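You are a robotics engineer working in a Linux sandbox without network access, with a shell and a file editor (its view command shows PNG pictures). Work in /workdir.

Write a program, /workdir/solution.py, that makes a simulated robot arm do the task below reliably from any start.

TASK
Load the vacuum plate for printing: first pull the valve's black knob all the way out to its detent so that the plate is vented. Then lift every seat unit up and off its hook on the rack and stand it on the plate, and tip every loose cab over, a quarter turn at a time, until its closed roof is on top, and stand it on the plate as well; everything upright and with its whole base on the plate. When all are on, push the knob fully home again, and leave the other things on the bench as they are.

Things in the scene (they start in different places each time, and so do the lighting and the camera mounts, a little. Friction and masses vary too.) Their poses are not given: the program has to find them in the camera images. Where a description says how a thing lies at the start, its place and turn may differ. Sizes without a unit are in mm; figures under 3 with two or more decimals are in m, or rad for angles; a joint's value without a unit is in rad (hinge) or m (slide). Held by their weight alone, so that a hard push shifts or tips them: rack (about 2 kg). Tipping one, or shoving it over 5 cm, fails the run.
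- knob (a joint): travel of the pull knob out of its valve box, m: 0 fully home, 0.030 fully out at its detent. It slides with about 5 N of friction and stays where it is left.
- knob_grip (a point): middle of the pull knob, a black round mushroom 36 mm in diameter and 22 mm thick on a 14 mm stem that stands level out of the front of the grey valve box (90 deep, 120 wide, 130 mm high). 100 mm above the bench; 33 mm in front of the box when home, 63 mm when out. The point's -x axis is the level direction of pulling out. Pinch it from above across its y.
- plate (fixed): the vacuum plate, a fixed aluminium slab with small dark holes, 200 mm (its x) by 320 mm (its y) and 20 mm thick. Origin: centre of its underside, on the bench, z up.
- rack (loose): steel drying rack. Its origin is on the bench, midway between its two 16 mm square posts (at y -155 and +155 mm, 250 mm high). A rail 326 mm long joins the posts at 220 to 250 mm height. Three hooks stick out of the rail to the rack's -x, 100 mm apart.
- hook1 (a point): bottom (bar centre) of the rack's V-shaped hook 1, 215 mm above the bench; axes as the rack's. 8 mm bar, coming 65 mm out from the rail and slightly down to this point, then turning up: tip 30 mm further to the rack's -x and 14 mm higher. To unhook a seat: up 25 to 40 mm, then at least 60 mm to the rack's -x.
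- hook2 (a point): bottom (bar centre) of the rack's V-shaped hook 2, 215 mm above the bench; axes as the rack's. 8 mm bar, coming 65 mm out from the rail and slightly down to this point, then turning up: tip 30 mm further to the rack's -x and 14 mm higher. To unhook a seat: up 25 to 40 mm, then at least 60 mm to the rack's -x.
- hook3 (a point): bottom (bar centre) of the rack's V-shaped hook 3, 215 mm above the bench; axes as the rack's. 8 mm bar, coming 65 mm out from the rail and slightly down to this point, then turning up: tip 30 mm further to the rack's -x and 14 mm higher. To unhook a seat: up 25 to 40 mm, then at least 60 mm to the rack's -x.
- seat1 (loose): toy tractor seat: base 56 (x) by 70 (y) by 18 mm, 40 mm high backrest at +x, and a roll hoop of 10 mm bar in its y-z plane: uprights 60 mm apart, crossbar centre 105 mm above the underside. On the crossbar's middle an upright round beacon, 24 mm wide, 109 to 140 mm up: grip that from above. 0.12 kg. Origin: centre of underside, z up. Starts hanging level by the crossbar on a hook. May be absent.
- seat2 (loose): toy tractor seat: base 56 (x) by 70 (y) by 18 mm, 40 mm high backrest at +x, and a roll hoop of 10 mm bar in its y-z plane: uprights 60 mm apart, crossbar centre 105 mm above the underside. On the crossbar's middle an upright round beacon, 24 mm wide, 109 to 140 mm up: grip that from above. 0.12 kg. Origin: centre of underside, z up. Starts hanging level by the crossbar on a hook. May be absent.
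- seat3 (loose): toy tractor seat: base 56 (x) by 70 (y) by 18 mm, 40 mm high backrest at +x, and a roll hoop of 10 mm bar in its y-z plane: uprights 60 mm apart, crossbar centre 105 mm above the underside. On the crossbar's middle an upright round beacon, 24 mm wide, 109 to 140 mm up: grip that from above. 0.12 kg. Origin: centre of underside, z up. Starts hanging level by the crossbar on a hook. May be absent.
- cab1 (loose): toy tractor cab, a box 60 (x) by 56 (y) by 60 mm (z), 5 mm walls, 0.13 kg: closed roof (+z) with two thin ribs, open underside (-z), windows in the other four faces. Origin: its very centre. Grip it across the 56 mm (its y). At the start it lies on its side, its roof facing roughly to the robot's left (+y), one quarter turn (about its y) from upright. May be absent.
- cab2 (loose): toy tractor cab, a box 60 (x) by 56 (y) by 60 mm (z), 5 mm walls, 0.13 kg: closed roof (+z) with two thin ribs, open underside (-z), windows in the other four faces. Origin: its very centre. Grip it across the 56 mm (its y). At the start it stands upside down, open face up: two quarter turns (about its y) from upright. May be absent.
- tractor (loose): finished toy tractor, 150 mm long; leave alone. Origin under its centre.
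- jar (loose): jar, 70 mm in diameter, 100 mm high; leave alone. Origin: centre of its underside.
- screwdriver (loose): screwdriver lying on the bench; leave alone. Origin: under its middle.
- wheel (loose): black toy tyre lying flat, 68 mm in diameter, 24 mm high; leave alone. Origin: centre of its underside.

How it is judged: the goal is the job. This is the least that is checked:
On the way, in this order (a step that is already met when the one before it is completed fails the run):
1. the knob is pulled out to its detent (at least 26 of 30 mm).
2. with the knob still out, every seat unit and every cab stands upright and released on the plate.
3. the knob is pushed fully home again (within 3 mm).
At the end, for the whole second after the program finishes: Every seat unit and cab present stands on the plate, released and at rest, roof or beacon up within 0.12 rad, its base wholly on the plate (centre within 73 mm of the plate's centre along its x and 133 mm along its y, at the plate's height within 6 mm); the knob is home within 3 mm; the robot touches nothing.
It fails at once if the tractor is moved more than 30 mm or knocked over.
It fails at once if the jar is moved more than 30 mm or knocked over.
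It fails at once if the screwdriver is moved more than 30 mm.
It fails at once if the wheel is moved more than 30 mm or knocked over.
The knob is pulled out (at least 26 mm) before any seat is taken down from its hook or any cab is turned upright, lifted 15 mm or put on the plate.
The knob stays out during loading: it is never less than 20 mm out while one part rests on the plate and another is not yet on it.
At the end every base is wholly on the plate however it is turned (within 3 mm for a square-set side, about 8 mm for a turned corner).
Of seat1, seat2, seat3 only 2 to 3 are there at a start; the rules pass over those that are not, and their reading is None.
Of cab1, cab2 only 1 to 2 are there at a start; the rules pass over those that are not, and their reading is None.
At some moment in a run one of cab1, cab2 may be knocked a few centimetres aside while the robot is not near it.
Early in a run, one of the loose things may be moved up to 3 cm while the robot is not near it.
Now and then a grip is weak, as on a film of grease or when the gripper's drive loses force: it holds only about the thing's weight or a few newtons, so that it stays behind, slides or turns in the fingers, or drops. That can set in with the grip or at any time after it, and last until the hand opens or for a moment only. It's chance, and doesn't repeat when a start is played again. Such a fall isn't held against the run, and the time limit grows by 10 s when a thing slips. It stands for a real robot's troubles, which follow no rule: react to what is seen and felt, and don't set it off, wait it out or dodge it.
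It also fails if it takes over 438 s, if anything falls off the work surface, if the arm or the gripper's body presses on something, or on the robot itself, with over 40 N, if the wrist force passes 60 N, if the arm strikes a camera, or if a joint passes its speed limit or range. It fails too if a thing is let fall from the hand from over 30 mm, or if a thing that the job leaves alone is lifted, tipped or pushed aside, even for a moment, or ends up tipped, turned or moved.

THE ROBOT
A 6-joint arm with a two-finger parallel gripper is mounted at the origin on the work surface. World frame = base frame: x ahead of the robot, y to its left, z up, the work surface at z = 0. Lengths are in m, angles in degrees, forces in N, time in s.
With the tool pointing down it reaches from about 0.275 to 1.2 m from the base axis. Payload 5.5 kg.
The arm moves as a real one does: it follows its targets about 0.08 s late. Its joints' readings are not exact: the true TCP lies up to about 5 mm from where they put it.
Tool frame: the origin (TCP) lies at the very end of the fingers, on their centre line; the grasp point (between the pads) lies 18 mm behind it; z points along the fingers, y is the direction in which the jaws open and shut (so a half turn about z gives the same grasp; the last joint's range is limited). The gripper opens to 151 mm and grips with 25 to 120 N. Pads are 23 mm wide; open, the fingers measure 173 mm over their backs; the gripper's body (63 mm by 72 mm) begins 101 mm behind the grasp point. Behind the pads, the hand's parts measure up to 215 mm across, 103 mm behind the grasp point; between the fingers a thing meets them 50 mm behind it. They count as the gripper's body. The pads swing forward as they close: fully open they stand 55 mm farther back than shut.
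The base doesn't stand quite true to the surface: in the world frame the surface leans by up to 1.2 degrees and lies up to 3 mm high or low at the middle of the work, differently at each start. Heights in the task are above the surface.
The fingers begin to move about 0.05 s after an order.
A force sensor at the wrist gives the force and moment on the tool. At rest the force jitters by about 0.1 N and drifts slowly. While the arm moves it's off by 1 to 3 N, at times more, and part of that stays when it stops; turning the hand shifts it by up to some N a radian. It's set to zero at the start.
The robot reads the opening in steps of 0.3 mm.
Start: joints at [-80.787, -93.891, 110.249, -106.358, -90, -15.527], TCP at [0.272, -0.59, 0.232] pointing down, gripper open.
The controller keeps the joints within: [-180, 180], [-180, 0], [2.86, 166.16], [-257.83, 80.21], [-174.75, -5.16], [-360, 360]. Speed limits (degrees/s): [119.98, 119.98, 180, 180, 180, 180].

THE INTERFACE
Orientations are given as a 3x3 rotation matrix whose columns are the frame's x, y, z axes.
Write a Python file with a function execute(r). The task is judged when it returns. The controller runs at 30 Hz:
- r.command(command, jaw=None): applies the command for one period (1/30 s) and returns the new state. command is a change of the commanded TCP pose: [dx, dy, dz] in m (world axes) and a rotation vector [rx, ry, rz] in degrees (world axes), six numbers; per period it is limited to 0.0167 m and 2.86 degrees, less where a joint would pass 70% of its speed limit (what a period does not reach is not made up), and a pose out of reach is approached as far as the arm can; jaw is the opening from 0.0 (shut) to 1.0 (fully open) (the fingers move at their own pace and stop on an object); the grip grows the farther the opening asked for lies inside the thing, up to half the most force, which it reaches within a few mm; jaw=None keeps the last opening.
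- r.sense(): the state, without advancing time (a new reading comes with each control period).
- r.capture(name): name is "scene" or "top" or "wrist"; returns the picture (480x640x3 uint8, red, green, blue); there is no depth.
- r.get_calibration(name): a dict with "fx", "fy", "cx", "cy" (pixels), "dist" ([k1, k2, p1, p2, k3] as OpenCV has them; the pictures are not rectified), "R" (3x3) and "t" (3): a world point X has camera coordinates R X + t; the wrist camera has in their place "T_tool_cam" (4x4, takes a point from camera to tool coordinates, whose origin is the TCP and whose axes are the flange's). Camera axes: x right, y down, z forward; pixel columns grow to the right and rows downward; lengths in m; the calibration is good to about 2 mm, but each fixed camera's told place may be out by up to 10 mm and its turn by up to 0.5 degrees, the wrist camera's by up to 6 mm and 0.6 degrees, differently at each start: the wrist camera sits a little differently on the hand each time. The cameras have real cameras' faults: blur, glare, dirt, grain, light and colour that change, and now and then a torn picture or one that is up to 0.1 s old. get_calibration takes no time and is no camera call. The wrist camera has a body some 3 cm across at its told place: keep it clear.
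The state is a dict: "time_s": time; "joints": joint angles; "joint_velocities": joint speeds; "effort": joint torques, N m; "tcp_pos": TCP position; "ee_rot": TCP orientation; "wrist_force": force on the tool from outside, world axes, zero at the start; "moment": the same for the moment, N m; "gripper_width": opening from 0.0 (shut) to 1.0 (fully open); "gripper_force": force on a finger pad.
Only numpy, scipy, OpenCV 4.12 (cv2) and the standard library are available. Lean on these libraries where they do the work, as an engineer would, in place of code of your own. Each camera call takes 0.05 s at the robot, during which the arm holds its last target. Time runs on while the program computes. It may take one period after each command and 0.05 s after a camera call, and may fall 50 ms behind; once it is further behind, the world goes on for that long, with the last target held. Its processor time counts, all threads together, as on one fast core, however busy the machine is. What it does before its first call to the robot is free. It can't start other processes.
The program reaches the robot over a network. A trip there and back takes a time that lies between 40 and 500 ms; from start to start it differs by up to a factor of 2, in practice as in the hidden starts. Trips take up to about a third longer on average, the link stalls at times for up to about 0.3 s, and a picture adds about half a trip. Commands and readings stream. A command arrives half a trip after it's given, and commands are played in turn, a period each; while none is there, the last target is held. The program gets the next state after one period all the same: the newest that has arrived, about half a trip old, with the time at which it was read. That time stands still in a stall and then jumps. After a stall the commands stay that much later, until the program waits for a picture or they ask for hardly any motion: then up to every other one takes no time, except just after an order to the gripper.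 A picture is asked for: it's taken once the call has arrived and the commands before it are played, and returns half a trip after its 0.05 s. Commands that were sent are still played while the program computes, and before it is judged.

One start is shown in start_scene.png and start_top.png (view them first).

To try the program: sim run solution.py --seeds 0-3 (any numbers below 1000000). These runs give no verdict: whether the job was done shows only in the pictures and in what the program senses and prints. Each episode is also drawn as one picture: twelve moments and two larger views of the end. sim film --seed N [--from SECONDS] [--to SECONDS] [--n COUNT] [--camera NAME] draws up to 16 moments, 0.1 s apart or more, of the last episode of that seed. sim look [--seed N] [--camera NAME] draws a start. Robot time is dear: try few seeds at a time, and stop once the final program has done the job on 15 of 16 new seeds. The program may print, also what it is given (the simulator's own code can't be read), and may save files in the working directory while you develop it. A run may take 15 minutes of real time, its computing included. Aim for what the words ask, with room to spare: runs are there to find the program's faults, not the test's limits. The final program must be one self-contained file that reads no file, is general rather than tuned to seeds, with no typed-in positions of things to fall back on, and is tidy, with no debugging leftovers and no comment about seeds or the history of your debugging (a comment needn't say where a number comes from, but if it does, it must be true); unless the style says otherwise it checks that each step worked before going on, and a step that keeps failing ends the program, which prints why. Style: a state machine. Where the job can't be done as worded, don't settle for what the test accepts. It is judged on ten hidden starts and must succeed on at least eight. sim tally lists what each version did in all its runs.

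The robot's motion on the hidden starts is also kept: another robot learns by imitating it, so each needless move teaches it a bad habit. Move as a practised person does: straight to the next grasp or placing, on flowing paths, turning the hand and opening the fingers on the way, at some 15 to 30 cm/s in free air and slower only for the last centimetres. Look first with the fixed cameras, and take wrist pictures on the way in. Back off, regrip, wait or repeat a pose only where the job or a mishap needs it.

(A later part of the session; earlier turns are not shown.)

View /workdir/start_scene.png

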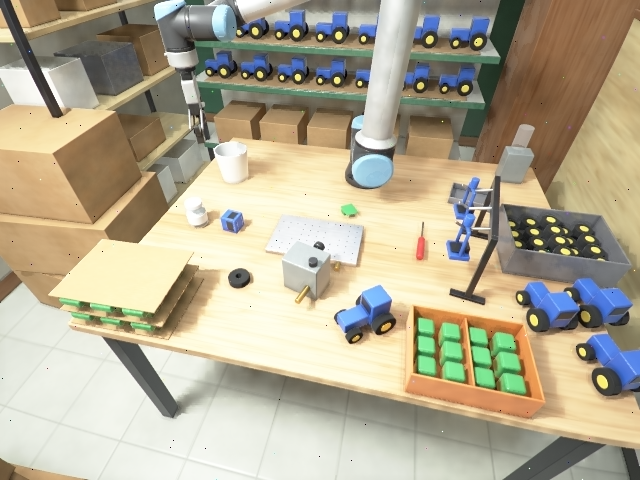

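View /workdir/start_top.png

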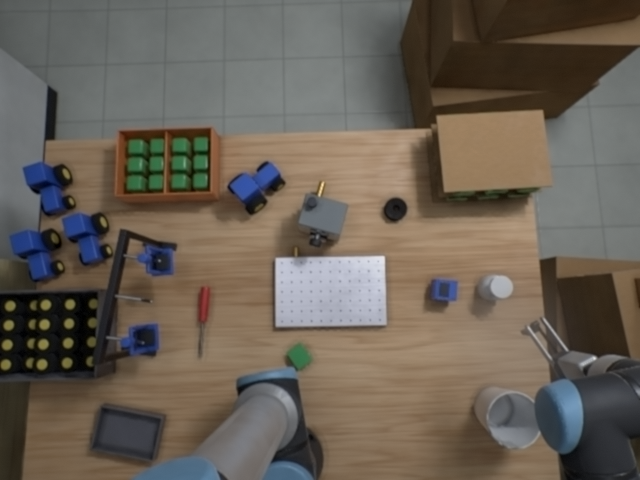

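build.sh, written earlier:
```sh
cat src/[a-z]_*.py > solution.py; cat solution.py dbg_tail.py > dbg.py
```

```bash
cd /workdir && wc -l src/* && cat src/g_job.py src/f_arm.py
```

```bash
cd /workdir && cat src/e_plan.py src/a_geometry.py
```

```bash
cd /workdir && cat src/d_scene.py
```

```bash
cd /workdir && cat src/c_vision.py
```

```bash
cd /workdir && cat src/b_shapes.py dbg_tail.py build.sh ed.py tr.py; sim tally
```

```text
  131 src/a_geometry.py
  181 src/b_shapes.py
  424 src/c_vision.py
  406 src/d_scene.py
  263 src/e_plan.py
  136 src/f_arm.py
  245 src/g_job.py
 1786 total


# ---------------------------------------------------------------- the job

class Job:
    """The state machine. Each state is a method that returns the next state, or raises Mishap.

    survey -> find_knob -> work_knob (pull) -> choose
    choose -> aim -> pick -> carry -> set_down -> check -> choose, or pick for another quarter turn
    choose -> find_knob -> inspect -> work_knob (push) -> withdraw
    """

    MISHAPS_ALLOWED = 4  # for each state and part

    def __init__(self, r):
        self.scene = Scene(r)
        self.arm, self.planner = Arm(r, self.scene), Planner(self.scene)
        self.knob_goal, self.valve_seen = KNOB_TRAVEL, False
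        self.part = self.transfer = self.in_hand = None
        self.way_out = []  # waypoints that take the fingers clear of what they stand around

    def run(self):
        after_mishap = {self.work_knob: self.find_knob, self.aim: self.recover, self.pick: self.aim,
                        self.carry: self.recover, self.set_down: self.recover, self.check: self.recover}
        state, mishaps = self.survey, Counter()
        while state:
            try:
                state = self.enter(state)
            except Mishap as mishap:
                print(f"{self.arm.state['time_s']:.1f} s, {state.__name__}: {mishap}")
                mishaps[state, self.part] += 1
                if mishaps[state, self.part] > self.MISHAPS_ALLOWED:
                    print(f"Stopping: {state.__name__} keeps failing.")
                    return
                state = after_mishap.get(state, state)
        print(f"Done after {self.arm.state['time_s']:.1f} s: {len(self.scene.parts)} parts stand on the plate.")

    def enter(self, state):
        return state()

    # Steps that several states share

    def move(self, waypoints, opening=None, skip=None, load=None):
        """Clear out of where the fingers are, then take a free path to some waypoints."""
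        arm = self.arm
        steps = self.planner.route(arm.readings, self.way_out, waypoints, opening or arm.opening, skip, load)
        self.way_out = []
        arm.follow(steps, opening)

    def move_straight(self, waypoints, opening=None):
        steps = self.planner.trajectory(self.arm.readings, waypoints)
        if steps is None:
            raise Mishap("the pose is out of reach")
        self.way_out = []
        self.arm.follow(steps, opening)

    def let_go(self, width):
        self.arm.release(width + JAW_ROOM)
        self.way_out = [(backed(self.arm.pose, 60 * MM), NEAR)]

    def calibrate(self, view):
        calibrate_on_fingers(view, self.scene.tool_chain(self.arm.measured), self.arm.width)

    def knob_grasp(self):
        knob = self.scene.knob.pose
        return hand_pose(knob[:3, 3] - Z * 14 * MM, heading(knob[:3, 0]))

    def watch(self, parts):
        """See by the fixed cameras whether some loaded parts still stand on the plate."""
        views = {}
        for part in parts:
            name = self.scene.best_camera(part, self.arm.readings, self.arm.opening)
            if name and (part.shape is CAB or name in views):
                views[name] = views.get(name) or self.arm.look(name)
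                part.loaded = self.scene.still_loaded(views[name], part)
        return all(part.loaded for part in parts)

    def next_part(self, waiting):
        waiting = [part for part in waiting if part.shape is SEAT] or waiting
        plate = self.scene.plate.centre
        return min(waiting, key=lambda part: norm((part.centre - plate)[:2]))

    # The states

    def survey(self):
        """Find everything with the fixed cameras."""
        top, side, wrist = (self.arm.look(name) for name in ("top", "scene", "wrist"))
        self.calibrate(wrist)
        self.scene.survey(top, side)
        self.planner.bare_bench = top
        return self.find_knob

    def find_knob(self):
        """Come in above the knob and fit it to a wrist picture."""
        self.move([(self.knob_grasp() @ shift((-0.01, 0, -0.1)), FAST)], KNOB_WIDTH + JAW_ROOM)
        view = self.arm.look("wrist")
        if not self.valve_seen:
            self.calibrate(view)
        if not self.scene.see_knob(view, not self.valve_seen):
            raise Mishap("the valve and its knob do not show in the wrist picture")
        self.valve_seen = True
        return self.work_knob if self.knob_goal else self.inspect

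    def work_knob(self):
        """Pinch the knob and slide it until its end stop is felt."""
        scene, arm = self.scene, self.arm
        grasp, stroke = self.knob_grasp(), abs(self.knob_goal - np.clip(scene.knob_travel, 0, KNOB_TRAVEL))
        self.move_straight([(backed(grasp, 45 * MM), NEAR), (grasp, CLOSE)])
        try:
            arm.grip(KNOB_WIDTH, 1.8 * MM, fixed=True)
            direction = scene.valve.pose[:3, 0] * (-1 if self.knob_goal else 1)
            slid = arm.feel(direction, max(stroke - 1.5 * MM, 0), stroke + 7 * MM, 12, 2.1 * MM, yielding=True)
        finally:
            self.let_go(KNOB_WIDTH)
        if slid is None or slid < stroke - 3 * MM:
            raise Mishap("the knob's end stop was not felt")
        scene.set_knob(self.knob_goal)
        return self.choose if self.knob_goal else self.withdraw

    def choose(self):
        """Seats first, then cabs; on turning to either, look whether anything has been moved."""
        scene = self.scene
        waiting = [part for part in scene.parts if not part.loaded]
        if not waiting:
            self.knob_goal = 0.0
            return self.find_knob
        if self.part is None:
            scene.follow_rack(self.arm.look("top"))
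        elif self.part.shape is SEAT and all(part.shape is CAB for part in waiting):
            top = self.arm.look("top")
            for cab in waiting:
                scene.follow_cab(top, cab)
            scene.find_cabs(top)
            scene.find_bystanders(top)
        self.part = self.next_part([part for part in scene.parts if not part.loaded])
        return self.aim

    def aim(self):
        """Come in along the planned grasp and fit the part to a wrist picture on the way."""
        scene, part = self.scene, self.part
        grasp = self.planner.choose(part, self.arm.pose).grasp
        distance = 0.08 if part.hook is not None else 0.11
        self.move([(backed(grasp.pose, distance), FAST)], grasp.width + JAW_ROOM)
        if not scene.see_ahead(self.arm.look("wrist"), part):
            raise Mishap(f"the {part.name} is not where it was expected")
        part.confirmed, part.loaded = True, part.hook is None and scene.stands_on_plate(part)
        return self.choose if part.loaded else self.pick

    def pick(self):
        """Settle on a grasp and a place, go in and close the fingers."""
        arm, part = self.arm, self.part
        if part.pose[2, 2] > -0.5:  # it goes onto the plate next
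            self.watch([other for other in self.scene.parts if other.loaded and other.shape is CAB])
        self.transfer = self.planner.choose(part, arm.pose)
        grasp = self.transfer.grasp
        opening, offset = grasp.width + JAW_ROOM, inv(arm.pose) @ grasp.pose
        if self.way_out and offset[1, 1] > np.cos(6 * DEG) and norm(offset[:3, 3]) < 35 * MM:
            self.move_straight([(grasp.pose, CLOSE)], opening)  # the open fingers swivel about the part
        else:
            self.move([(backed(grasp.pose, 60 * MM), FAST if self.way_out else NEAR), (grasp.pose, CLOSE)], opening)
        try:
            arm.grip(grasp.width, grasp.squeeze)
        except Mishap:
            self.let_go(grasp.width)
            raise
        self.in_hand = inv(grasp.pose) @ part.pose
        self.way_out = [(raised(arm.pose, UNHOOK_UP), NEAR if part.hook is None else CLOSE)]
        if part.hook is not None:
            self.way_out.append((shift(-UNHOOK_OUT * self.scene.rack.pose[:3, 0]) @ self.way_out[0][0], NEAR))
        return self.carry

    def carry(self):
        """Lift the part, off its hook if it hangs, and turn it on the way to just above its place."""
        scene, arm, part = self.scene, self.arm, self.part
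        load = np.c_[apply(self.in_hand, part.balls[:, :3]), part.balls[:, 3]]
        try:
            self.move([(raised(self.transfer.goal @ inv(self.in_hand), HOVER), FAST)], skip=part, load=load)
        finally:
            part.chain = (scene.frames(arm.measured)[5] @ self.in_hand,)
        return self.set_down

    def set_down(self):
        """Check how the part sits in the fingers, lower it until it touches, and let go."""
        scene, arm, part = self.scene, self.arm, self.part
        view = arm.look("wrist")
        if arm.grip_lost:
            raise Mishap(f"the {part.name} slipped out of the fingers")
        part.hook = None
        sag = scene.see_in_hand(view, part, arm.measured, self.in_hand)
        doubt = HOVER if sag is None else 2 * MM if sag < 5 * MM else sag + 6 * MM
        self.lowered = [sag, arm.feel(-Z, max(HOVER - doubt, 0), HOVER + 6 * MM, 4, 1 * MM)]
        self.let_go(self.transfer.grasp.width)
        part.chain = (self.transfer.goal,)
        return self.check

    def check(self):
        """See how the part has come to rest."""
        scene, part = self.scene, self.part
        if not scene.see_released(self.arm.look("wrist"), part):
            raise Mishap(f"the {part.name} does not rest as it was set down")
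        part.loaded = scene.stands_on_plate(part)
        return self.choose if part.loaded else self.pick

    def recover(self):
        """Find a part that is not where it should be: from above first, then by the fixed cameras."""
        scene, arm, part = self.scene, self.arm, self.part
        if arm.holding and not arm.grip_lost:
            return self.carry
        if arm.holding:
            self.let_go(self.transfer.grasp.width)
        yaw = hand_coordinates(arm.pose)[3]
        self.move([(hand_pose((*part.centre[:2], 0.33), yaw), FAST)], skip=part)
        view = arm.look("wrist")
        if part.hook is not None and part in scene.follow_rack(view):
            return self.aim
        if scene.search_for(view, part):
            if part.shape is CAB:
                scene.identify_cab(view, part, 0)
            return self.aim
        if any(scene.search_for(arm.look(name), part) for name in ("top", "scene")):
            return self.aim
        if part.confirmed:
            raise Mishap(f"the {part.name} is nowhere to be seen")
        scene.parts.remove(part)  # the fixed cameras were mistaken
        return self.choose

    def inspect(self):
        """Before the valve is closed, make sure that everything still stands on the plate."""
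        if self.watch(sorted(self.scene.parts, key=lambda part: part.name)):
            return self.work_knob
        self.knob_goal = KNOB_TRAVEL
        return self.choose

    def withdraw(self):
        """Lift the hand clear and take a last look."""
        self.move_straight([(raised(self.arm.pose, 0.1), NEAR)])
        if self.watch([part for part in self.scene.parts if part.shape is CAB]):
            self.arm.hold(6)
            return None
        self.knob_goal = KNOB_TRAVEL
        return self.find_knob


def execute(r):
    Job(r).run()


# ---------------------------------------------------------------- moving

BUMP = 18.0         # N; more than this in free air is a collision


class Arm:
    """Streams commands, keeping track of the commanded pose as joint readings."""

    def __init__(self, r, scene):
        self.r, self.scene, self.state = r, scene, r.sense()
        self.readings = self.measured
        self.opening = self.width
        self.log = []
        self.unloaded = self.force
        self.holding = False

    @property
    def measured(self):
        return np.array(self.state["joints"]) * DEG

    @property
    def width(self):
        return self.state["gripper_width"] * FULL_OPENING

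    @property
    def force(self):
        return np.array(self.state["wrist_force"])

    @property
    def pose(self):
        return self.scene.frames(self.readings)[5]

    @property
    def grip_lost(self):
        return self.holding and self.state["gripper_force"] < 0.2

    def step(self, readings=None):
        readings = self.readings if readings is None else readings
        old, new = forward(np.array([self.readings, readings]))[5]
        rotvec = Rotation.from_matrix(new[:3, :3] @ old[:3, :3].T).as_rotvec(degrees=True)
        self.state = self.r.command(np.r_[new[:3, 3] - old[:3, 3], rotvec], self.opening / FULL_OPENING)
        self.readings = readings

    def step_to(self, pose):
        readings = self.scene.readings_for(pose[None])[0][0]
        self.step(np.unwrap([self.readings, readings], axis=0)[1])

    def hold(self, periods):
        for _ in range(periods):
            self.step()

    def follow(self, steps, opening=None):
        """Play a trajectory, setting the jaws on the way; brake on a bump or a lost grip."""
        limit = max(BUMP, norm(self.force) + 8)
        for i, readings in enumerate(steps):
            if opening is not None and i >= 0.4 * len(steps) * (opening < self.opening or len(steps) > 45):
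                self.opening = opening
            self.step(readings)
            if norm(self.force) > limit:
                for readings in steps[max(i - 24, 0):i][::-1]:
                    self.step(readings)
                raise Mishap("the hand bumped into something")
            if self.grip_lost:
                for share in np.cumsum(np.linspace(0.85, 0.1, 6)):
                    self.step(np.array([np.interp(i + share, np.arange(len(steps)), joint) for joint in steps.T]))
                raise Mishap("the part slipped out of the fingers")

    def look(self, name):
        """Let the arm come to rest and take a picture."""
        self.hold(5 if name == "wrist" and norm(self.measured - self.readings) > 0.01 * DEG else 0)
        for _ in range(3):
            image = self.r.capture(name)
            self.state = self.r.sense()
            if name != "wrist" or np.abs(self.state["joint_velocities"]).max() < 0.6:
                break
        if name == "wrist" and norm(self.measured - self.readings) > 0.2 * DEG:
            self.readings = self.measured
        return self.scene.view(name, image, self.measured, self.width)

    def give_way(self, pose):
        """A pose moved a little along the jaws' axis with the outside force, to relieve it."""
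        push = pose[:3, 1] @ (self.force - self.unloaded)
        push -= np.clip(push, -2, 2)
        return pose @ shift(Y * np.clip(push * 0.1 * MM, -3 * MM, 3 * MM) * PERIOD)

    def grip(self, width, squeeze, fixed=False):
        """Close on a thing. On a fixed one close gently, and let the hand centre itself."""
        pose, steady, self.unloaded = self.pose, 0, self.force
        for _ in range(150):
            before = self.width
            if fixed and self.opening <= width + 3 * MM:
                pose = self.give_way(pose)
                closing = 0.3 * MM * (abs(pose[:3, 1] @ (self.force - self.unloaded)) < 10)
            else:
                closing = 4 * MM if self.opening > width + 7 * MM else 1 * MM
            self.opening = max(self.opening - closing, width - squeeze)
            self.step_to(pose)
            self.log.append((self.opening, self.width, self.state["gripper_force"], *self.force))
            closed = self.opening == width - squeeze and self.width < width + 6 * MM
            steady = steady + 1 if closed and abs(self.width - before) < 0.1 * MM else 0
            if steady >= 3 and self.state["gripper_force"] > 4:
                self.holding = True
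                return
            if steady >= 20:
                break
        raise Mishap("the fingers got no firm grip")

    def release(self, opening):
        self.holding, self.opening = False, opening
        self.hold(7)

    def feel(self, direction, free, limit, force, lead, yielding=False):
        """Move straight until something resists with some force; return how far, or None.

        No stop is expected over the free distance. Beyond it the target stays within a lead of the
        last reading, which bounds the force however late the readings come.
        """
        start, rest = self.pose, self.unloaded if yielding else self.force
        origin, asked, pace = start[:3, 3], 0.0, 0.0
        for _ in range(300):
            reached = (self.scene.frames(self.measured)[5][:3, 3] - origin) @ direction
            resistance = (rest - self.force) @ direction
            self.log.append((asked, reached, resistance, *self.force, self.width, self.state["gripper_force"]))
            if resistance > force + (0 if reached > free - 3 * MM else 5):
                self.step_to(shift(direction * (reached - 0.1 * MM)) @ start)
                return reached
            if reached > limit or self.grip_lost:
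                break
            pace = min(pace + 0.3 * PERIOD, 0.06, 2 * MM + lead + 6 * max(free - asked, 0))
            asked = max(asked, min(asked + pace * PERIOD, max(reached, free) + lead))
            if yielding:
                start = self.give_way(start)
            self.step_to(shift(direction * asked) @ start)
        return None
```

```text


# ---------------------------------------------------------------- planning

PERIOD = 1 / 30
FAST, NEAR, CLOSE = 0.28, 0.16, 0.09  # m/s in free air, near things, over the last centimetres
TURN_SPEED = 72 * DEG
SMOOTHING = np.hanning(15)[1:-1] / np.hanning(15).sum()
LEAST_ROOM, EASY_ROOM = 5 * MM, 22 * MM
JAW_ROOM, HOVER, UNHOOK_UP, UNHOOK_OUT = 20 * MM, 24 * MM, 30 * MM, 76 * MM

# A grasp: the TCP's pose, the width gripped, how far inside it the jaws are asked to close, the
# turn that the part gets, and a cost in seconds.
Grasp = namedtuple("Grasp", "pose width squeeze tip cost")
# A transfer: a grasp and the pose in which the part is set down.
Transfer = namedtuple("Transfer", "grasp goal cost")


def backed(pose, distance):
    return pose @ shift(-Z * distance)


def raised(pose, height):
    return shift(Z * height) @ pose


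def travel_time(start, ends):
    """Seconds from one hand pose to each of some others; inf where the yaw is near a half turn."""
    start, ends = hand_coordinates(start), hand_coordinates(ends)
    time = np.hypot(norm((ends - start)[:, :3], axis=1) / FAST, norm((ends - start)[:, 3:], axis=1) / TURN_SPEED)
    return np.where(np.abs(ends[:, 3]) < 168 * DEG, time, np.inf)


def crowding_cost(room):
    """Seconds that it is worth spending to avoid so little room."""
    return np.where(room < LEAST_ROOM, np.inf, 4 * (1 - np.minimum(room / EASY_ROOM, 1)) ** 2)


def leaning(point, side, lean, depth):
    """The two hand poses, camera under or over, that lean to a side and reach past a point."""
    return [hand_pose(point, heading(s * side), s * lean * DEG) @ shift(Z * depth) for s in (1, -1)]


def cab_grasps(cab):
    pose, still = cab.pose, np.eye(4)
    roof = pose[:3, 2]
    for axis, sign in product(range(3), (1, -1)):
        side = sign * pose[:3, axis]
        if abs(side[2]) > 0.5:
            continue
        width = 2 * np.abs(np.cross(side, Z) @ pose[:3, :3]) @ CAB_HALF
        cost = 0 if width < 58 * MM else 8
        if roof[2] < -0.5 or side @ roof > 0.5:
            tip = turn(np.cross(side, Z) * np.pi / 2)
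            for lean in (45, 35, 55, 25):
                for hand in leaning(cab.centre, side, lean, 14 * MM):
                    yield Grasp(hand, width, 1.1 * MM, tip, cost + abs(lean - 45) / 25)
        if abs(side @ roof) > 0.5 or abs(roof[2]) > 0.5:
            for lean in (0, 25):
                for hand in leaning(cab.centre, side, lean, 14 * MM)[:2 if lean else 1]:
                    yield Grasp(hand, width, 1.1 * MM, still, cost + lean / 25 + (0 if cab.upright else 12))


def seat_grasps(seat):
    pose = seat.pose
    axis = pose[:3, 2]
    if axis[2] > 0.7:
        for spin in (0, 180, 30, -30, 150, -150, 90, -90):
            hand = hand_pose(apply(pose, Z * 115 * MM), heading(pose[:3, 0]) + spin * DEG)
            yield Grasp(hand, BEACON_WIDTH, 1.8 * MM, np.eye(4), 2 * abs(np.sin(spin * DEG)))
        return
    side = axis * (1, 1, 0) / norm(axis[:2])
    tip = turn(np.cross(side, Z) * np.arccos(axis[2]))
    beacon = apply(pose, Z * 128 * MM)
    depth = np.clip(beacon[2] - apply(pose, SEAT.corners)[:, 2].min() - 14 * MM, 0, 8 * MM)
    for lean in (55, 45, 65, 35):
        for hand in leaning(beacon, side, lean, depth):
            yield Grasp(hand, BEACON_WIDTH, 6 * MM, tip, abs(lean - 55) / 25)


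class Planner:
    """Chooses grasps, places and paths that leave room all round the arm."""

    def __init__(self, scene):
        self.scene = scene
        self.rim = Body(scene.belief, RIM)
        self.bare_bench = None  # the top view that tells where the bench is free

    def room_for(self, centres, radii, bodies):
        """Least gap between each row of balls and some bodies."""
        points, sizes = centres.reshape(-1, 3), np.broadcast_to(radii, centres.shape[:2]).ravel()
        gaps = np.full(len(points), 2 * EASY_ROOM)
        for body in bodies:
            local, shape = apply(inv(body.pose), points), body.shape
            near = norm(local - np.clip(local, shape.low, shape.high), axis=1) - sizes < gaps
            if near.any():
                doubt = {self.scene.plate: -8, self.scene.jar: 6, self.scene.wheel: 6}.get(body, 0) * MM
                gaps[near] = np.minimum(gaps[near], shape.distance(local[near]) - sizes[near] - doubt)
        return np.minimum(gaps, points[:, 2] - sizes + 8 * MM).reshape(centres.shape[:2]).min(1)

    def room_at(self, readings, opening, skip=None, load=None):
        """Least gap around the arm, and a load given as balls in the tool frame, at each pose."""
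        frames = self.scene.frames(readings)
        hand = hand_balls(opening) if load is None else np.vstack([hand_balls(opening), load])
        cover = {**ARM_BALLS, 5: hand}
        centres = {i: b[:, :3] @ frames[i][:, :3, :3].transpose(0, 2, 1) + frames[i][:, None, :3, 3]
                   for i, b in cover.items()}
        bodies = [body for body in self.scene.bodies if body is not skip] + [self.rim]
        room = self.room_for(np.hstack([centres[i] for i in (2, 3, 4, 5)]),
                             np.concatenate([cover[i][:, 3] for i in (2, 3, 4, 5)]), bodies)
        for a, b, large in ((1, 3, 0), (1, 4, 0), (1, 5, 0.025), (2, 5, 0.025)):
            some = cover[b][:, 3] > large
            gaps = norm(centres[a][:, :, None] - centres[b][:, None, some], axis=3)
            room = np.minimum(room, (gaps - cover[a][:, 3:] - cover[b][some, 3]).min((1, 2)))
        return room

    def room_along(self, poses, backs, opening, skip):
        """Least gap on the straight way in to each of some hand poses; -1 if out of reach."""
        readings, usable = self.scene.readings_for(np.vstack([backed(poses, back) for back in backs]))
        room = np.full(len(usable), -1.0)
        if usable.any():
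            room[usable] = self.room_at(readings[usable], opening, skip)
        return room.reshape(len(backs), -1).min(0)

    def reserved(self, part):
        """Space that later moves need: over the knob, and in front of the hanging seats."""
        scene = self.scene
        spaces = [Body(scene.belief, KNOB_SPACE, scene.valve.chain)]
        for seat in scene.parts:
            if seat.hook is not None and seat is not part:
                spaces.append(Body(scene.belief, UNHOOK_SPACE, (scene.rack.pose, shift(HOOKS[seat.hook]))))
        return spaces

    def goals(self, part, tip):
        """Poses in which a part can be set down after a turn, and the cost of each."""
        scene, shape = self.scene, part.shape
        turned = tip @ part.pose
        if turned[2, 2] > 0.7:
            spots = grid(np.arange(-60, 61, 12) * MM, np.arange(-120, 121, 12) * MM, PLATE_TOP - shape.low[2])
            spins = np.arange(0, 360, 15) * DEG
            local = np.array([turn(Z * spin) for spin in spins])[:, None].repeat(len(spots), 1)
            local[..., :3, 3] = spots
            local = local.reshape(-1, 4, 4)
            extent = np.abs(local[:, :2, :3]) @ (shape.high * (1, 1, 0)) + np.abs(local[:, :2, 3])
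            local = local[(extent < PLATE_HALF - 10 * MM).all(1)]
            own_end = local[:, 1, 3] * (1 if shape is SEAT else -1)
            costs = 14 * (0.12 - own_end) + 20 * (0.06 - np.abs(local[:, 0, 3]))
            costs += 1.2 * np.abs(local[:, 0, 0] * local[:, 1, 0]) ** 0.5
            poses = scene.plate.pose @ local
        else:
            here = resting(shape, turned, part.centre, 0)
            spots = part.centre * (1, 1, 0) + around(0.18, 0.03)
            footprints = spots[:, None] + around(0.06, 0.02)
            top = self.bare_bench
            clutter = sample(top.colours[GREY] + 1 - top.free, top.project(footprints))
            own_place = norm(footprints - part.centre * (1, 1, 0), axis=2) < 0.065
            spots = spots[((clutter < 0.8) | own_place).mean(1) > 0.9]
            spots = [spot for spot in spots if scene.floor_under(spot) == 0 and 0.28 < spot[0] < 0.7 and spot[1] > -0.55]
            poses = np.array([placed(pose, spot + Z * here[2, 3])
                              for pose in spun(here, range(0, 360, 15)) for spot in spots]).reshape(-1, 4, 4)
            costs = 0.8 * np.arccos(np.clip(poses[:, 1, 2], -1, 1)) / TURN_SPEED  # roof to the left suits the plate
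        return poses, costs

    def choose(self, part, hand, keep=None):
        """The cheapest way to take a part from where the hand is and set it down."""
        scene = self.scene
        grasps = list(seat_grasps(part) if part.shape is SEAT else cab_grasps(part))
        poses = np.array([grasp.pose for grasp in grasps])
        room = self.room_along(poses, (0, 0.03, 0.06, 0.11), grasps[0].width + JAW_ROOM, part)
        costs = np.array([grasp.cost for grasp in grasps]) + crowding_cost(room) + 1.5 * travel_time(hand, poses)
        if part.hook is not None:
            costs = np.where(np.isfinite(costs), costs, 50 + np.array([grasp.cost for grasp in grasps]))
        obstacles = [body for body in scene.bodies if body is not part] + self.reserved(part)
        best, found = Transfer(None, None, np.inf), {}
        for index in np.argsort(costs):
            grasp = grasps[index]
            if costs[index] >= best.cost - 1.5:
                break
            key = grasp.tip.round(3).tobytes()
            if key not in found:
                goals, extra = self.goals(part, grasp.tip)
                on_plate = len(goals) and goals[0, 2, 2] > 0.7
                centres = part.balls[:, :3] @ goals[:, :3, :3].transpose(0, 2, 1) + goals[:, None, :3, 3]
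                bodies = [body for body in obstacles if not (on_plate and body is scene.plate)]
                room = self.room_for(centres, part.balls[:, 3], bodies)
                found[key] = goals, extra + crowding_cost(room)
            best = self.best_goal(part, grasp, costs[index], *found[key], best)
        if best.grasp is None:
            raise Mishap(f"there is no room to take the {part.name} and set it down")
        return best

    def best_goal(self, part, grasp, cost, goals, extra, best):
        """Try goals from the cheapest on, until none can beat the best transfer so far."""
        hands = goals @ inv(part.pose) @ grasp.pose
        costs = cost + extra + travel_time(grasp.pose, hands)
        costs[~self.scene.readings_for(hands)[1]] = np.inf
        order = np.argsort(costs)
        for batch in np.array_split(order, max(1, len(order) // 40)):
            batch = batch[costs[batch] < best.cost - 0.3]
            if not len(batch):
                break
            room = self.room_along(hands[batch], (0, 0.06), grasp.width + JAW_ROOM, part)
            if goals[0, 2, 2] < 0.7:  # it has to be tipped once more from there
                roofs, centres = goals[batch, :3, 2], goals[batch, :3, 3]
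                again = [leaning(c, roof if abs(roof[2]) < 0.5 else h[:3, 0], 40, 14 * MM)[int(h[:3, 0] @ roof < 0)]
                         for c, roof, h in zip(centres, roofs, hands[batch])]
                room = np.minimum(room, self.room_along(np.array(again), (0,), grasp.width + JAW_ROOM, part))
            totals = costs[batch] + crowding_cost(room)
            if totals.min() < best.cost:
                best = Transfer(grasp, goals[batch[totals.argmin()]], totals.min())
        return best

    def trajectory(self, readings, waypoints):
        """Joint readings, one a period, that flow through (pose, speed) waypoints; None if out of reach."""
        points, times = [hand_coordinates(self.scene.frames(readings)[5])], []
        for pose, speed in waypoints:
            start, end = points[-1], hand_coordinates(pose)
            distance, angle = norm((end - start)[:3]), norm((end - start)[3:])
            count = int(max(distance / (8 * MM), angle / (3 * DEG))) + 1
            points += list(np.linspace(start, end, count + 1)[1:])
            times += [max(distance / speed, angle / TURN_SPEED, 1e-4) / count] * count
        path, usable = self.scene.readings_for(hand_poses(np.array(points[1:])))
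        path = np.unwrap(np.vstack([readings, path]), axis=0)
        if not usable.all() or np.abs(path[:, 5]).max() > JOINT_HIGH[5]:
            return None
        clock = np.r_[0, np.cumsum(np.maximum(times, (np.abs(np.diff(path, axis=0)) / JOINT_SPEED).max(1)))]
        half = len(SMOOTHING) // 2
        ticks = np.arange(1 - half, np.ceil(clock[-1] / PERIOD) + half + 1) * PERIOD
        steps = np.column_stack([np.interp(ticks, clock, joint) for joint in path.T])
        return convolve1d(steps, SMOOTHING, axis=0, mode="nearest")

    def route(self, readings, leave, arrive, opening, skip=None, load=None):
        """A trajectory through two lists of waypoints, arching between them as much as is needed."""
        start, end = leave[-1][0] if leave else self.scene.frames(readings)[5], arrive[0][0]
        a, b = hand_coordinates(np.array([start, end]))

        def via(share, spin, height):
            point = a + (b - a) * np.repeat([share, spin], 3)
            point[2] = height
            return hand_poses(point[None])[0], FAST

        top = max(start[2, 3], end[2, 3])
        shapes = [((0.5, 0.5),), ((0.25, 0.25), (0.75, 0.75)), ((0, 0), (0.75, 0.75)), ((0.25, 0.25), (1, 1)),
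                  ((0, 0), (1, 1)), ((0.1, 0.5), (0.9, 0.5)), ((0, 1), (1, 1)), ((0, 0), (1, 0))]
        arches = [[]] + [[via(*each, top + lift) for each in shape]
                         for lift in (0, 0.025, 0.05, 0.09, 0.14, 0.2) for shape in shapes]
        ends = self.room_at(self.scene.readings_for(np.array([start, end]))[0], opening, skip, load)
        wanted = min(EASY_ROOM, ends.min() - 2 * MM)
        best = -np.inf, None
        for arch in arches:
            first = self.scene.readings_for(start[None])[0][0]
            middle = self.trajectory(first, arch + [(end, FAST)])
            if middle is None:
                continue
            room = self.room_at(middle[3:-3:2], opening, skip, load).min()
            if room > best[0] + 2 * MM or room >= wanted:
                steps = self.trajectory(readings, leave + arch + arrive)
                best = (room, steps) if steps is not None else best
            if best[0] >= wanted:
                break
        if best[0] < min(wanted, LEAST_ROOM):
            raise Mishap("there is no free path for the arm")
        return best[1]
"""Load the vacuum plate: vent it, stand the seats and cabs on it, close the valve again.

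The fixed cameras find everything roughly; wrist pictures on the way in fit shape models to the
parts. One Kalman filter holds the parts' poses together with the errors of the cameras' mounts,
of the joint readings and of the base's lean, so every picture also improves the calibration.
Poses are 4x4 matrices in the bench's frame (the world frame with the lean taken out); lengths
are in m. The state machine is the class Job at the end of the file.
"""
from collections import Counter, namedtuple
from functools import cached_property
from itertools import product

import cv2
import numpy as np
from scipy.ndimage import convolve1d, maximum_filter
from scipy.spatial import ConvexHull, cKDTree
from scipy.spatial.transform import Rotation

cv2.setNumThreads(1)
MM = 1e-3
DEG = np.pi / 180
X, Y, Z = np.eye(3)
norm, inv = np.linalg.norm, np.linalg.inv


class Mishap(Exception):
    """A step did not work out; the state machine decides what to do about it."""


# ---------------------------------------------------------------- poses and kinematics

def shift(vector):
    pose = np.eye(4)
    pose[:3, 3] = vector
    return pose


def turn(rotvec):
    pose = np.eye(4)
    pose[:3, :3] = cv2.Rodrigues(np.asarray(rotvec, float))[0]
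    return pose


def placed(pose, position):
    """The same orientation at another position."""
    return shift(position - pose[:3, 3]) @ pose


def apply(pose, points):
    return points @ pose[:3, :3].T + pose[:3, 3]


def heading(vector):
    return np.arctan2(vector[1], vector[0])


def hand_pose(point, yaw, tilt=0.0):
    """TCP at a point with level jaws. A positive tilt leans the hand over to its camera's side."""
    return shift(point) @ turn(Z * yaw) @ turn(Y * tilt) @ turn(X * np.pi)


def hand_coordinates(poses):
    """x, y, z, yaw, tilt and roll of hand poses. Moving in these never winds the wrist up."""
    angles = Rotation.from_matrix(poses[..., :3, :3] * (1, -1, -1)).as_euler("ZYX")
    return np.concatenate([poses[..., :3, 3], angles], -1)


def hand_poses(coordinates):
    poses = np.tile(np.eye(4), (len(coordinates), 1, 1))
    poses[:, :3, :3] = Rotation.from_euler("ZYX", coordinates[:, 3:]).as_matrix() * (1, -1, -1)
    poses[:, :3, 3] = coordinates[:, :3]
    return poses


def grid(xs, ys, z=0.0):
    return np.array([(x, y, z) for x in xs for y in ys])


def around(radius, step):
    """Level offsets that fill a disc."""
    ticks = np.arange(-round(radius / step), round(radius / step) + 1) * step
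    offsets = grid(ticks, ticks)
    return offsets[norm(offsets, axis=1) <= radius + step / 2]


# Denavit-Hartenberg figures, fitted to the joint angles and TCP poses that the arm reports.
DH_D = (0.181, 0, 0, 0.174, 0.120, 0.39976)
DH_A = (0, -0.613, -0.571, 0, 0, 0)
DH_TWIST = np.array([90, 0, 0, 90, -90, 0]) * DEG
LINKS = [shift((a, 0, d)) @ turn(X * twist) for a, d, twist in zip(DH_A, DH_D, DH_TWIST)]
ROOT, FLANGE = turn(Z * np.pi), turn(Z * -np.pi / 2)
JOINT_LOW = np.array([-170, -172, 15, -245, -165, -345]) * DEG
JOINT_HIGH = np.array([170, -8, 160, 70, -15, 345]) * DEG
JOINT_SPEED = np.array([70, 70, 105, 105, 105, 105]) * DEG


def link(index, angle):
    spin = np.zeros(np.shape(angle) + (4, 4)) + np.eye(4)
    spin[..., 0, 0] = spin[..., 1, 1] = np.cos(angle)
    spin[..., 1, 0], spin[..., 0, 1] = np.sin(angle), -np.sin(angle)
    return spin @ LINKS[index]


def forward(joints):
    """Frames of the six links for one or many joint vectors; the last one is the TCP's."""
    frames, frame = [], ROOT
    for i in range(6):
        frame = frame @ link(i, joints[..., i])
        frames.append(frame)
    return frames[:5] + [frame @ FLANGE]


def inverse(poses):
    """Joint vectors (elbow up, as at the start) for a stack of TCP poses, and which are usable."""
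    t = ROOT.T @ poses @ FLANGE.T
    wrist = t[:, :3, 3] - DH_D[5] * t[:, :3, 2]
    radius = np.maximum(norm(wrist[:, :2], axis=1), DH_D[3])
    q1 = heading(wrist.T) + np.pi - np.arcsin(DH_D[3] / radius)
    across = np.sin(q1)[:, None] * t[:, 0, :3] - np.cos(q1)[:, None] * t[:, 1, :3]
    q5 = -np.arccos(np.clip(across[:, 2], -1, 1))
    q6 = np.arctan2(across[:, 1], -across[:, 0])
    planar = inv(link(0, q1)) @ t @ inv(link(4, q5) @ link(5, q6))
    x, y = planar[:, 0, 3], planar[:, 1, 3]
    upper, fore = -DH_A[1], -DH_A[2]
    q3 = np.arccos(np.clip((x * x + y * y - upper ** 2 - fore ** 2) / (2 * upper * fore), -1, 1))
    q2 = np.arctan2(-y, -x) - np.arctan2(fore * np.sin(q3), upper + fore * np.cos(q3))
    q4 = np.arctan2(planar[:, 1, 0], planar[:, 0, 0]) - q2 - q3
    middle = (JOINT_LOW + JOINT_HIGH) / 2
    joints = (np.stack([q1, q2, q3, q4, q5, q6], 1) - middle + np.pi) % (2 * np.pi) - np.pi + middle
    usable = ((joints > JOINT_LOW) & (joints < JOINT_HIGH)).all(1) & (radius > DH_D[3] + 0.04)
    return joints, usable
```

```text


# ---------------------------------------------------------------- what is on the bench

def resting(shape, orientation, place, floor):
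    """A shape so oriented, with its centre above a place and its lowest point on a floor."""
    pose = placed(orientation, np.zeros(3))
    centre, lowest = apply(pose, shape.centre), apply(pose, shape.corners)[:, 2].min()
    return placed(pose, np.array([place[0] - centre[0], place[1] - centre[1], floor - lowest]))


SEAT_LIES = [turn(rotvec * DEG) for rotvec in (X * 0, X * 90, X * -90, Y * 90, Y * -97)]
CAB_SYMMETRIES = [tip @ turn(Z * spin * DEG) for spin in (0, 90) for tip in (
    turn(rotvec * DEG) for rotvec in (Y * 0, Y * 90, Y * -90, Y * 180, X * 90, X * -90))]
LOADED_RACK = [Shape(*RACK.pieces[:3], alone=0.4)] + [Shape(*moved(SEAT, shift((*hook[:2], HANGING_HEIGHT)))) for hook in HOOKS]


CLOSED_VALVE = Shape(*VALVE.pieces, *moved(KNOB, shift(KNOB_HOME)), alone=0.8)


def is_hollow(view, pose):
    """Whether the top face of a cab is darker just inside its rim, all the way round."""
    top = np.sign(pose[2, 2]) * CAB_HALF[2] * Z
    ratios = []
    for out, along in ((X, Y), (-X, Y), (Y, X), (-Y, X)):
        edge = top + out * CAB_HALF + np.outer(np.linspace(-15, 15, 7), along) * MM
        rim, inside = (view.project(apply(pose, edge - out * inset * MM)) for inset in (2.5, 9))
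        bright = sample(view.image[..., 1], np.array([rim, inside])) + 1
        ratios += list((bright[1] / bright[0])[view.is_free(rim) & view.is_free(inside)])
    return np.median(ratios) < 0.8 if len(ratios) > 6 else pose[2, 2] < 0


class Part(Body):
    """A seat or a cab."""

    def __init__(self, belief, shape, hook=None):
        super().__init__(belief, shape)
        self.hook = hook        # the number of the hook on which it hangs
        self.confirmed = False  # seen from close by
        self.loaded = False     # stands on the plate
        self.name = "seat" if shape is SEAT else "cab"
        self.balls = SEAT_BALLS if shape is SEAT else CAB_BALLS

    @property
    def upright(self):
        return self.pose[2, 2] > np.cos(6 * DEG)

    def hang_at(self, pose):
        pivot = shift(apply(pose, Z * CROSSBAR))
        self.chain = (pivot, self.belief.reset(self.joint, (5, 5, 1), (2, 2, 6)), inv(pivot) @ pose)
        return self


class Scene:
    """Everything the cameras have told so far."""

    def __init__(self, r):
        self.belief = belief = Belief()
        self.calibration = {name: r.get_calibration(name) for name in ("top", "scene", "wrist")}
        middle = shift(X * 0.5)
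        self.base = (middle, belief.joint((0, 0, 2), (0.6, 0.6, 0)), inv(middle))
        self.joint_errors = [belief.joint(deg=(0, 0, 0.15)) for _ in range(6)]
        self.mounts = {}
        for name, c in self.calibration.items():
            if name == "wrist":
                self.mounts[name] = (np.array(c["T_tool_cam"]), belief.joint((3.5,) * 3, (0.35,) * 3))
            else:
                camera = inv(np.vstack([np.c_[c["R"], c["t"]], (0, 0, 0, 1)]))
                self.mounts[name] = self.base + (camera, belief.joint((6,) * 3, (0.3,) * 3))
        self.plate, self.valve, self.fittings, self.knob, self.rack, self.jar, self.wheel = (
            Body(belief, shape) for shape in (PLATE, VALVE, VALVE_FITTINGS, KNOB, RACK, JAR, WHEEL))
        self.parts, self.tractors = [], []
        self.q = []

    # The arm, with the errors of its readings

    @property
    def reading_error(self):
        return np.array([self.belief.mean[joint][5] for joint in self.joint_errors])

    def tool_chain(self, readings):
        chain = self.base + (ROOT,)
        for i, error in enumerate(self.joint_errors):
            chain += (error, link(i, readings[i]))
        return chain + (FLANGE,)

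    def frames(self, readings):
        base = self.belief.pose(self.base)
        return [base @ frame for frame in forward(readings + self.reading_error)]

    def readings_for(self, poses):
        joints, usable = inverse(inv(self.belief.pose(self.base)) @ poses)
        return joints - self.reading_error, usable

    def view(self, name, image, readings, opening):
        """Make a View, with the robot itself blanked out."""
        wrist, frames = name == "wrist", self.frames(readings)
        chain = self.mounts[name]
        if wrist:
            chain = self.tool_chain(readings) + chain
        view = View(self.belief, image, self.calibration[name], chain, wrist)
        if wrist:
            view.blank(view.free, [Piece(apply(frames[5], p.corners), GREY) for p in hand_pieces(opening)], 6)
        else:
            for i, cover in {**ARM_BALLS, 5: hand_balls(opening)}.items():
                centres = apply(frames[i], cover[:, :3])
                sizes = 1.15 * view.matrix[0, 0] * cover[:, 3] / apply(inv(view.pose), centres)[:, 2].clip(0.05)
                for pixel, size in zip(view.project(centres), sizes):
                    cv2.circle(view.free, pixel.clip(-9999, 9999).astype(int), int(size) + 2, 0, -1)
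        cv2.rectangle(view.free, (0, 0), (639, 479), 0, 9)
        return view

    # Finding things

    @property
    def bodies(self):
        return [self.plate, self.valve, self.fittings, self.knob, self.rack, self.jar, self.wheel,
                *self.tractors, *self.parts]

    def fit(self, view, bodies, found=None, reaches=(6, 4, 3, 2), least=0.42):
        """Fit bodies to a picture's edges, the first from where it was found; tell if all fit."""
        prior = self.belief.mean, self.belief.cov
        if found is not None:
            steer(view, bodies[0], found, prior)
        others = [body for body in self.bodies if body.chain]
        outlines = [outline_of(view, body, others) for body in bodies]
        self.support = support = refine(view, outlines, reaches, prior, self.plate if view.wrist else None)
        if min(support, default=1) < least:
            self.belief.mean, self.belief.cov = prior
            return False
        return True

    def blue_blobs(self, view, ignore):
        """Outlines (in pixels) of the blue patches that some bodies do not explain."""
        mask = np.uint8(view.colours[BLUE] > 0.4) * view.known(ignore)
        mask = cv2.morphologyEx(mask, cv2.MORPH_CLOSE, np.ones((5, 5)))
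        contours, _ = cv2.findContours(mask, cv2.RETR_EXTERNAL, cv2.CHAIN_APPROX_SIMPLE)
        return [cv2.convexHull(c)[:, 0].astype(float) for c in contours if cv2.contourArea(c) > 40]

    def survey(self, top, side):
        """Find everything in the fixed cameras' pictures."""
        def closer_look(shapes, pose, ignore):
            find = search(top, shapes, spun(pose, (-6, 0, 6)), 15 * MM, 5 * MM, ignore, 400)
            second = search(side, shapes, [find.pose], 30 * MM, 5 * MM, ignore, 900)
            return find._replace(quality=find.quality + 0.5 * second.quality)

        rough = scan(top, [PLATE], range(-30, 31, 10), (0.3, 0.75), (-0.3, 0.3))[0]
        plate = search(top, [PLATE], spun(rough, range(-6, 7, 2)), 16 * MM, 4 * MM, count=2000)
        self.plate.rest_at(plate.pose, (20, 20, 0))
        self.fit(top, [self.plate], reaches=(4, 3, 2))
        x, y = self.plate.centre[:2]

        rough = scan(top, [CLOSED_VALVE], (-20, 0, 20), (x + 0.05, 0.88), (y - 0.5, y + 0.3), [self.plate], 3)
        finds = [closer_look([CLOSED_VALVE], pose, [self.plate])
                 for each in rough for pose in spun(placed(np.eye(4), each[:3, 3]), range(-36, 37, 18))]
        finds.sort(key=lambda find: -find.quality)
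        valve = max(finds[:5], key=lambda find: self.place_valve(top, find.pose, trial=True) + 0.5 * find.quality)
        self.place_valve(top, valve.pose)

        rough = scan(top, LOADED_RACK, range(0, 111, 10), (0.3, 0.8), (y + 0.08, 0.55), [self.valve], 5, 100)
        rack = max((closer_look(LOADED_RACK, pose, [self.valve]) for pose in rough), key=lambda find: find.quality)
        rack = max((closer_look(LOADED_RACK, rack.pose @ shift(Y * along), [self.valve]) for along in (-0.1, 0, 0.1)),
                   key=lambda find: find.quality)
        self.rack.chain = (search(top, LOADED_RACK, spun(rack.pose, range(-4, 5, 2)), 6 * MM, 2 * MM).pose,)
        self.q = [plate.quality, valve.quality, rack.quality]
        if min(plate.quality, valve.quality, rack.quality) < 0.1:
            raise Mishap("the plate, the valve or the rack does not show in the fixed cameras' pictures")
        for body in (self.plate, self.valve):  # the top picture's edges may be a pixel or two out
            self.belief.loosen(body.joint, (4, 4, 0), (0, 0, 2))
        seen_as = search(side, [PLATE], [self.plate.pose], 48 * MM, 4 * MM, [self.valve], 1500).pose
        self.mounts["scene"] = self.plate.chain + (inv(seen_as) @ side.pose,)
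        self.parts, self.tractors, self.jar.chain, self.wheel.chain = [], [], (), ()
        for number in range(len(HOOKS)):
            self.find_on_hook(top, number)
        self.find_cabs(top)
        self.find_bystanders(top)
        counts = Counter(part.name for part in self.parts)
        if counts["seat"] < 1 or counts["cab"] < 1:
            raise Mishap(f"only {counts['seat']} seats and {counts['cab']} cabs show")

    def place_valve(self, top, pose, trial=False):
        """Fit the valve to the top picture from a rough pose; return how well it fits."""
        pose = search(top, [CLOSED_VALVE], [pose], 12 * MM, 3 * MM, [self.plate]).pose
        self.fittings.chain = self.valve.rest_at(pose, (20, 20, 0), (0, 0, 8)).chain
        self.set_knob(0.0)
        self.fit(top, [self.valve], reaches=(4, 3, 2), least=np.inf if trial else 0.5)
        return self.support[0]

    def find_bystanders(self, top):
        """Find the wheel and the jar; once they are known, follow them if they are moved."""
        known = [self.plate, self.valve, self.knob, self.rack, *self.tractors, *self.parts]
        right_side = (0.28, 0.86), (-0.68, self.plate.centre[1])
        for body in (self.wheel, self.jar):
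            pose = body.pose if body.chain else scan(top, [body.shape], [0], *right_side, known)[0]
            find = search(top, [body.shape], [pose], 45 * MM, 3 * MM, known)
            if not body.chain or (find.quality > 0.2 and find.seen > 0.7):
                body.chain = (find.pose,)
            known.append(body)

    def find_cabs(self, top):
        """Small unexplained blue patches on the bench are cabs; larger ones are tractors."""
        finds = []
        for blob in self.blue_blobs(top, self.parts + self.tractors + [self.plate]):
            centre, size, angle = cv2.minAreaRect(top.at_height(blob, 50 * MM)[:, :2].astype(np.float32))
            if norm(centre) < 0.27 or min(size) < 0.04:
                continue
            if max(size) > 0.11:
                x, y = (np.array(size) / 2 + 0.015) / MM
                shape = Shape(block((-x, x), (-y, y), (0, 110), BLUE))
                self.tractors.append(Body(self.belief, shape, (shift((*centre, 0)) @ turn(Z * angle * DEG),)))
            elif centre[1] < self.plate.pose[1, 3]:
                finds.append(self.guess_cab(top, centre))
        for find in sorted(finds, key=lambda find: -find.quality):
            if find.quality > 0.1 and find.seen > 0.8 and sum(part.shape is CAB for part in self.parts) < 2:
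                self.parts.append(Part(self.belief, CAB).rest_at(find.pose))

    @staticmethod
    def guess_cab(top, centre):
        """A cab that lies on its side shows a window, which is less blue than its frame."""
        roof_to_the_left = turn(Z * np.pi / 2) @ turn(Y * np.pi / 2)
        poses = spun(resting(CAB, roof_to_the_left, centre, 0), range(-42, 43, 6))
        find = search(top, [CAB], poses, 9 * MM, 3 * MM, count=400)
        spots = [np.array(list(product([-30], (-10, 0, 10), zs))) * MM for zs in ((0, 6, 12), (-19, -15))]

        def window(pose):
            middle, frame = (sample(top.image, top.project(apply(pose, s))[None])[0].mean(0) + 1 for s in spots)
            return middle / frame

        pose = min((pose for pose in spun(find.pose, (-90, 0, 90)) if pose[1, 2] > 0.5), key=lambda p: window(p)[2])
        _, green, blue = window(pose)
        return find._replace(pose=pose if blue < 0.87 * green else pose @ turn(Y * np.pi / 2))

    def others(self, part):
        """What may be mistaken for a part, or hide it."""
        return [body for body in (self.valve, self.knob, *self.tractors, *self.parts) if body is not part]

    def follow_cab(self, view, cab):
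        """Look for a cab around its last place, in case it was knocked aside; tell if it shows."""
        others = self.others(cab)
        find = search(view, [CAB], spun(cab.pose, range(-45, 45, 15)), 96 * MM, 8 * MM, others, 200)
        pose = resting(CAB, find.pose, find.pose[:3, 3], self.floor_under(find.pose[:3, 3]))
        find = search(view, [CAB], spun(pose, range(-10, 11, 5)), 10 * MM, 2 * MM, others, 400)
        if find.quality < 0.1 or find.seen < 0.5:
            return False
        cab.rest_at(find.pose)
        return True

    def best_camera(self, body, readings, opening):
        """The fixed camera that has the clearest sight of a body, or None if both are blocked."""
        points = apply(body.pose, body.shape.centre + around(30 * MM, 10 * MM))
        shares = {}
        for name in ("top", "scene"):
            view = self.view(name, np.zeros((480, 640, 3), np.uint8), readings, opening)
            shares[name] = sample(view.known(self.others(body)), view.project(points)[None]).mean()
        name = "top" if shares["top"] > min(0.8, shares["scene"]) else "scene"
        return name if shares[name] > 0.6 else None

    def still_loaded(self, view, part):
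        """Whether a part that was put on the plate is still well on it, by a fixed camera."""
        find = search(view, [part.shape], [part.pose], 9 * MM, 3 * MM, self.others(part))
        self.q.append(find.quality)
        if find.seen < 0.5 or find.quality > (0.3 if part.shape is CAB else -0.1):
            return True
        return part.shape is CAB and self.follow_cab(view, part) and self.stands_on_plate(part, 8 * MM)

    def follow_rack(self, view):
        """Look for the rack around its last place, then bring the hooks in sight up to date."""
        hung = [part for part in self.parts if part.hook is not None]
        shapes = LOADED_RACK[:1] + [LOADED_RACK[1 + seat.hook] for seat in hung]
        ignore = [part for part in self.parts if part not in hung]
        find = search(view, shapes, spun(self.rack.pose, range(-9, 10, 3)), 42 * MM, 6 * MM, ignore, 250)
        find = search(view, shapes, spun(find.pose, range(-2, 3)), 6 * MM, 2 * MM, ignore, 600)
        if find.seen < 0.35 or find.quality < 0.1:
            return []
        for seat in hung:
            seat.hang_at(find.pose @ inv(self.rack.pose) @ seat.pose)
        self.rack.chain = (find.pose,)
        seats = [self.find_on_hook(view, number) for number in range(len(HOOKS))]
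        return [seat for seat in seats if seat]

    def find_on_hook(self, view, number):
        """The seat on a hook, if the picture shows one; it joins the parts if it is new."""
        pose = self.rack.pose @ shift((*HOOKS[number][:2], HANGING_HEIGHT))
        seat = next((part for part in self.parts if part.hook == number), None)
        if not view.is_free(view.project(apply(pose, SEAT.centre[None])))[0]:
            return None
        ignore = [part for part in self.parts if part.hook is None]
        find = search(view, [SEAT], spun(pose, range(-24, 25, 6)), 10 * MM, 2.5 * MM, ignore)
        self.q.append(find.quality)
        if find.seen < 0.6 or find.quality < (0.25 if view.wrist else -0.1):
            return None
        if seat is None:
            if sum(part.shape is SEAT for part in self.parts) == len(HOOKS):
                return None
            seat = Part(self.belief, SEAT, number)
            self.parts.append(seat)
        return seat.hang_at(find.pose)

    def set_knob(self, travel):
        play = self.belief.reset(self.knob.joint, (1.5, 0.3, 0.3))
        self.knob.chain = self.valve.chain + (shift(KNOB_HOME - X * travel), play)

    @property
    def knob_travel(self):
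        return KNOB_HOME[0] - (inv(self.valve.pose) @ self.knob.pose)[0, 3]

    def measure_knob(self, view):
        """Read the knob's travel from a wrist picture; tell if that worked."""
        travels = np.arange(0, KNOB_TRAVEL + MM, MM)
        agreement = []
        for travel in travels:
            self.knob.chain = self.valve.chain + (shift(KNOB_HOME - X * travel),)
            outline = outline_of(view, self.knob, [self.valve])
            pixels = view.project(apply(self.knob.pose, outline.points))
            strength = edge_strength(view, pixels, outline.normals, outline.blue_side, 1) if len(pixels) else [[0]]
            agreement.append(np.sqrt(np.max(strength, 1)).mean())
        self.set_knob(travels[np.argmax(agreement)])
        return self.fit(view, [self.knob], reaches=(4, 3, 2), least=0.4)

    def floor_under(self, point):
        local = apply(inv(self.plate.pose), point)
        return PLATE_TOP if (np.abs(local[:2]) < PLATE_HALF).all() else 0.0

    def stands_on_plate(self, part, margin=3 * MM):
        base = apply(inv(self.plate.pose) @ part.pose, part.shape.pieces[0].corners)
        return part.upright and (np.abs(base[:, :2]) < PLATE_HALF - margin).all()

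    def settle(self, view, part, pose, least=0.42):
        """Fit a part to a wrist picture, from a rough pose in which it rests; tell if it fits."""
        centre = apply(pose, part.shape.centre)
        part.rest_at(resting(part.shape, pose, centre, self.floor_under(centre)), (6, 6, 0.5))
        return self.fit(view, [part], least=least)

    def identify_cab(self, view, cab, trust):
        """Work out which way round a cab lies, and exactly where, from a wrist picture.

        The way in which it is expected to lie gets a head start, the trust.
        """
        expected, others = cab.pose, self.others(cab)
        floor = self.floor_under(cab.centre)
        finds = [search(view, [CAB], [resting(CAB, expected @ symmetry, cab.centre, floor)],
                        4 * MM, 2 * MM, others, 900) for symmetry in CAB_SYMMETRIES]
        top_score = max(find.score for find in finds)
        prior, results = (self.belief.mean, self.belief.cov), []
        for number, find in enumerate(finds):
            if number == 0 or find.score > top_score - 0.12 * abs(top_score):
                self.settle(view, cab, find.pose)
                if abs(cab.pose[2, 2]) < 0.5 or is_hollow(view, cab.pose) == (cab.pose[2, 2] < 0):
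                    results.append((self.support[0] + 0.3 * find.quality + trust * (number == 0), number, cab.pose))
                self.belief.mean, self.belief.cov = prior
        self.q = [(n, round(m, 2)) for m, n, _ in results]
        return self.settle(view, cab, max(results)[2] if results else expected, 0.5 - trust) and bool(results)

    def search_for(self, view, part):
        """Look all over a picture for a part that has fallen; tell if it was found."""
        others, finds = self.others(part), []
        spots = [view.at_height(blob, 30 * MM) for blob in self.blue_blobs(view, others)]
        spots = [(points.min(0) + points.max(0)) / 2 for points in spots if 25 * MM < np.ptp(points, axis=0).max() < 0.2]
        lies = SEAT_LIES if part.shape is SEAT else [np.eye(4), turn(Y * np.pi / 2)]
        for spot in sorted(spots, key=lambda spot: norm((spot - part.centre)[:2]))[:2]:
            for lie in lies:
                pose = resting(part.shape, lie, spot, self.floor_under(spot))
                poses = spun(pose, range(0, 360, 15), spot)
                find = search(view, [part.shape], poses, 42 * MM, 6 * MM, others, 300)
                poses = spun(find.pose, range(-9, 10, 3), apply(find.pose, part.shape.centre))
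                finds.append(search(view, [part.shape], poses, 6 * MM, 2 * MM, others, 900))
        finds = [find for find in finds if find.quality > 0.2 and find.seen > 0.4]
        if finds:
            part.hook = None
            part.rest_at(max(finds, key=lambda find: find.score).pose)
        return bool(finds)

    # What each wrist picture is for

    def see_knob(self, view, first):
        """Fit the knob, and the first time the valve's box too; tell if they show."""
        if first:
            found = search(view, [VALVE], spun(self.valve.pose, range(-15, 16, 3)), 32 * MM, 4 * MM).pose
            found = search(view, [VALVE], spun(found, range(-2, 3)), 4 * MM, MM, count=1500).pose
            if not self.fit(view, [self.valve], found, (8, 5, 3, 2), 0.35):
                return False
            self.q = list(self.support)
        return self.measure_knob(view)

    def see_ahead(self, view, part):
        """Fit the part for which the hand is heading; tell if it shows."""
        if part.hook is not None:
            return part in self.follow_rack(view) and self.fit(view, [part], least=0.35)
        if part.shape is CAB:
            return self.follow_cab(view, part) and self.identify_cab(view, part, 0.03)
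        return self.search_for(view, part) and self.settle(view, part, part.pose)

    def see_in_hand(self, view, part, readings, in_hand):
        """How much lower a part hangs in the fingers than it was gripped; None if that is unclear."""
        tool, pivot = self.tool_chain(readings), shift(-Z * 14 * MM)
        slip = self.belief.reset(part.joint, (2, 0.3, 4), (0.5, 4, 4 if part.shape is SEAT else 0.5))
        part.chain = tool + (pivot, slip, inv(pivot) @ in_hand)
        expected = part.pose
        fits = self.fit(view, [part], reaches=(10, 6, 4, 2))
        part.chain = (part.pose,)
        before, after = (apply(pose, part.shape.corners)[:, 2].min() for pose in (expected, part.pose))
        return before - after if fits else None

    def see_released(self, view, part):
        """Fit a part that has just been let go; tell if it rests about as it was set down."""
        return self.identify_cab(view, part, 0.2) if part.shape is CAB else self.settle(view, part, part.pose)
```

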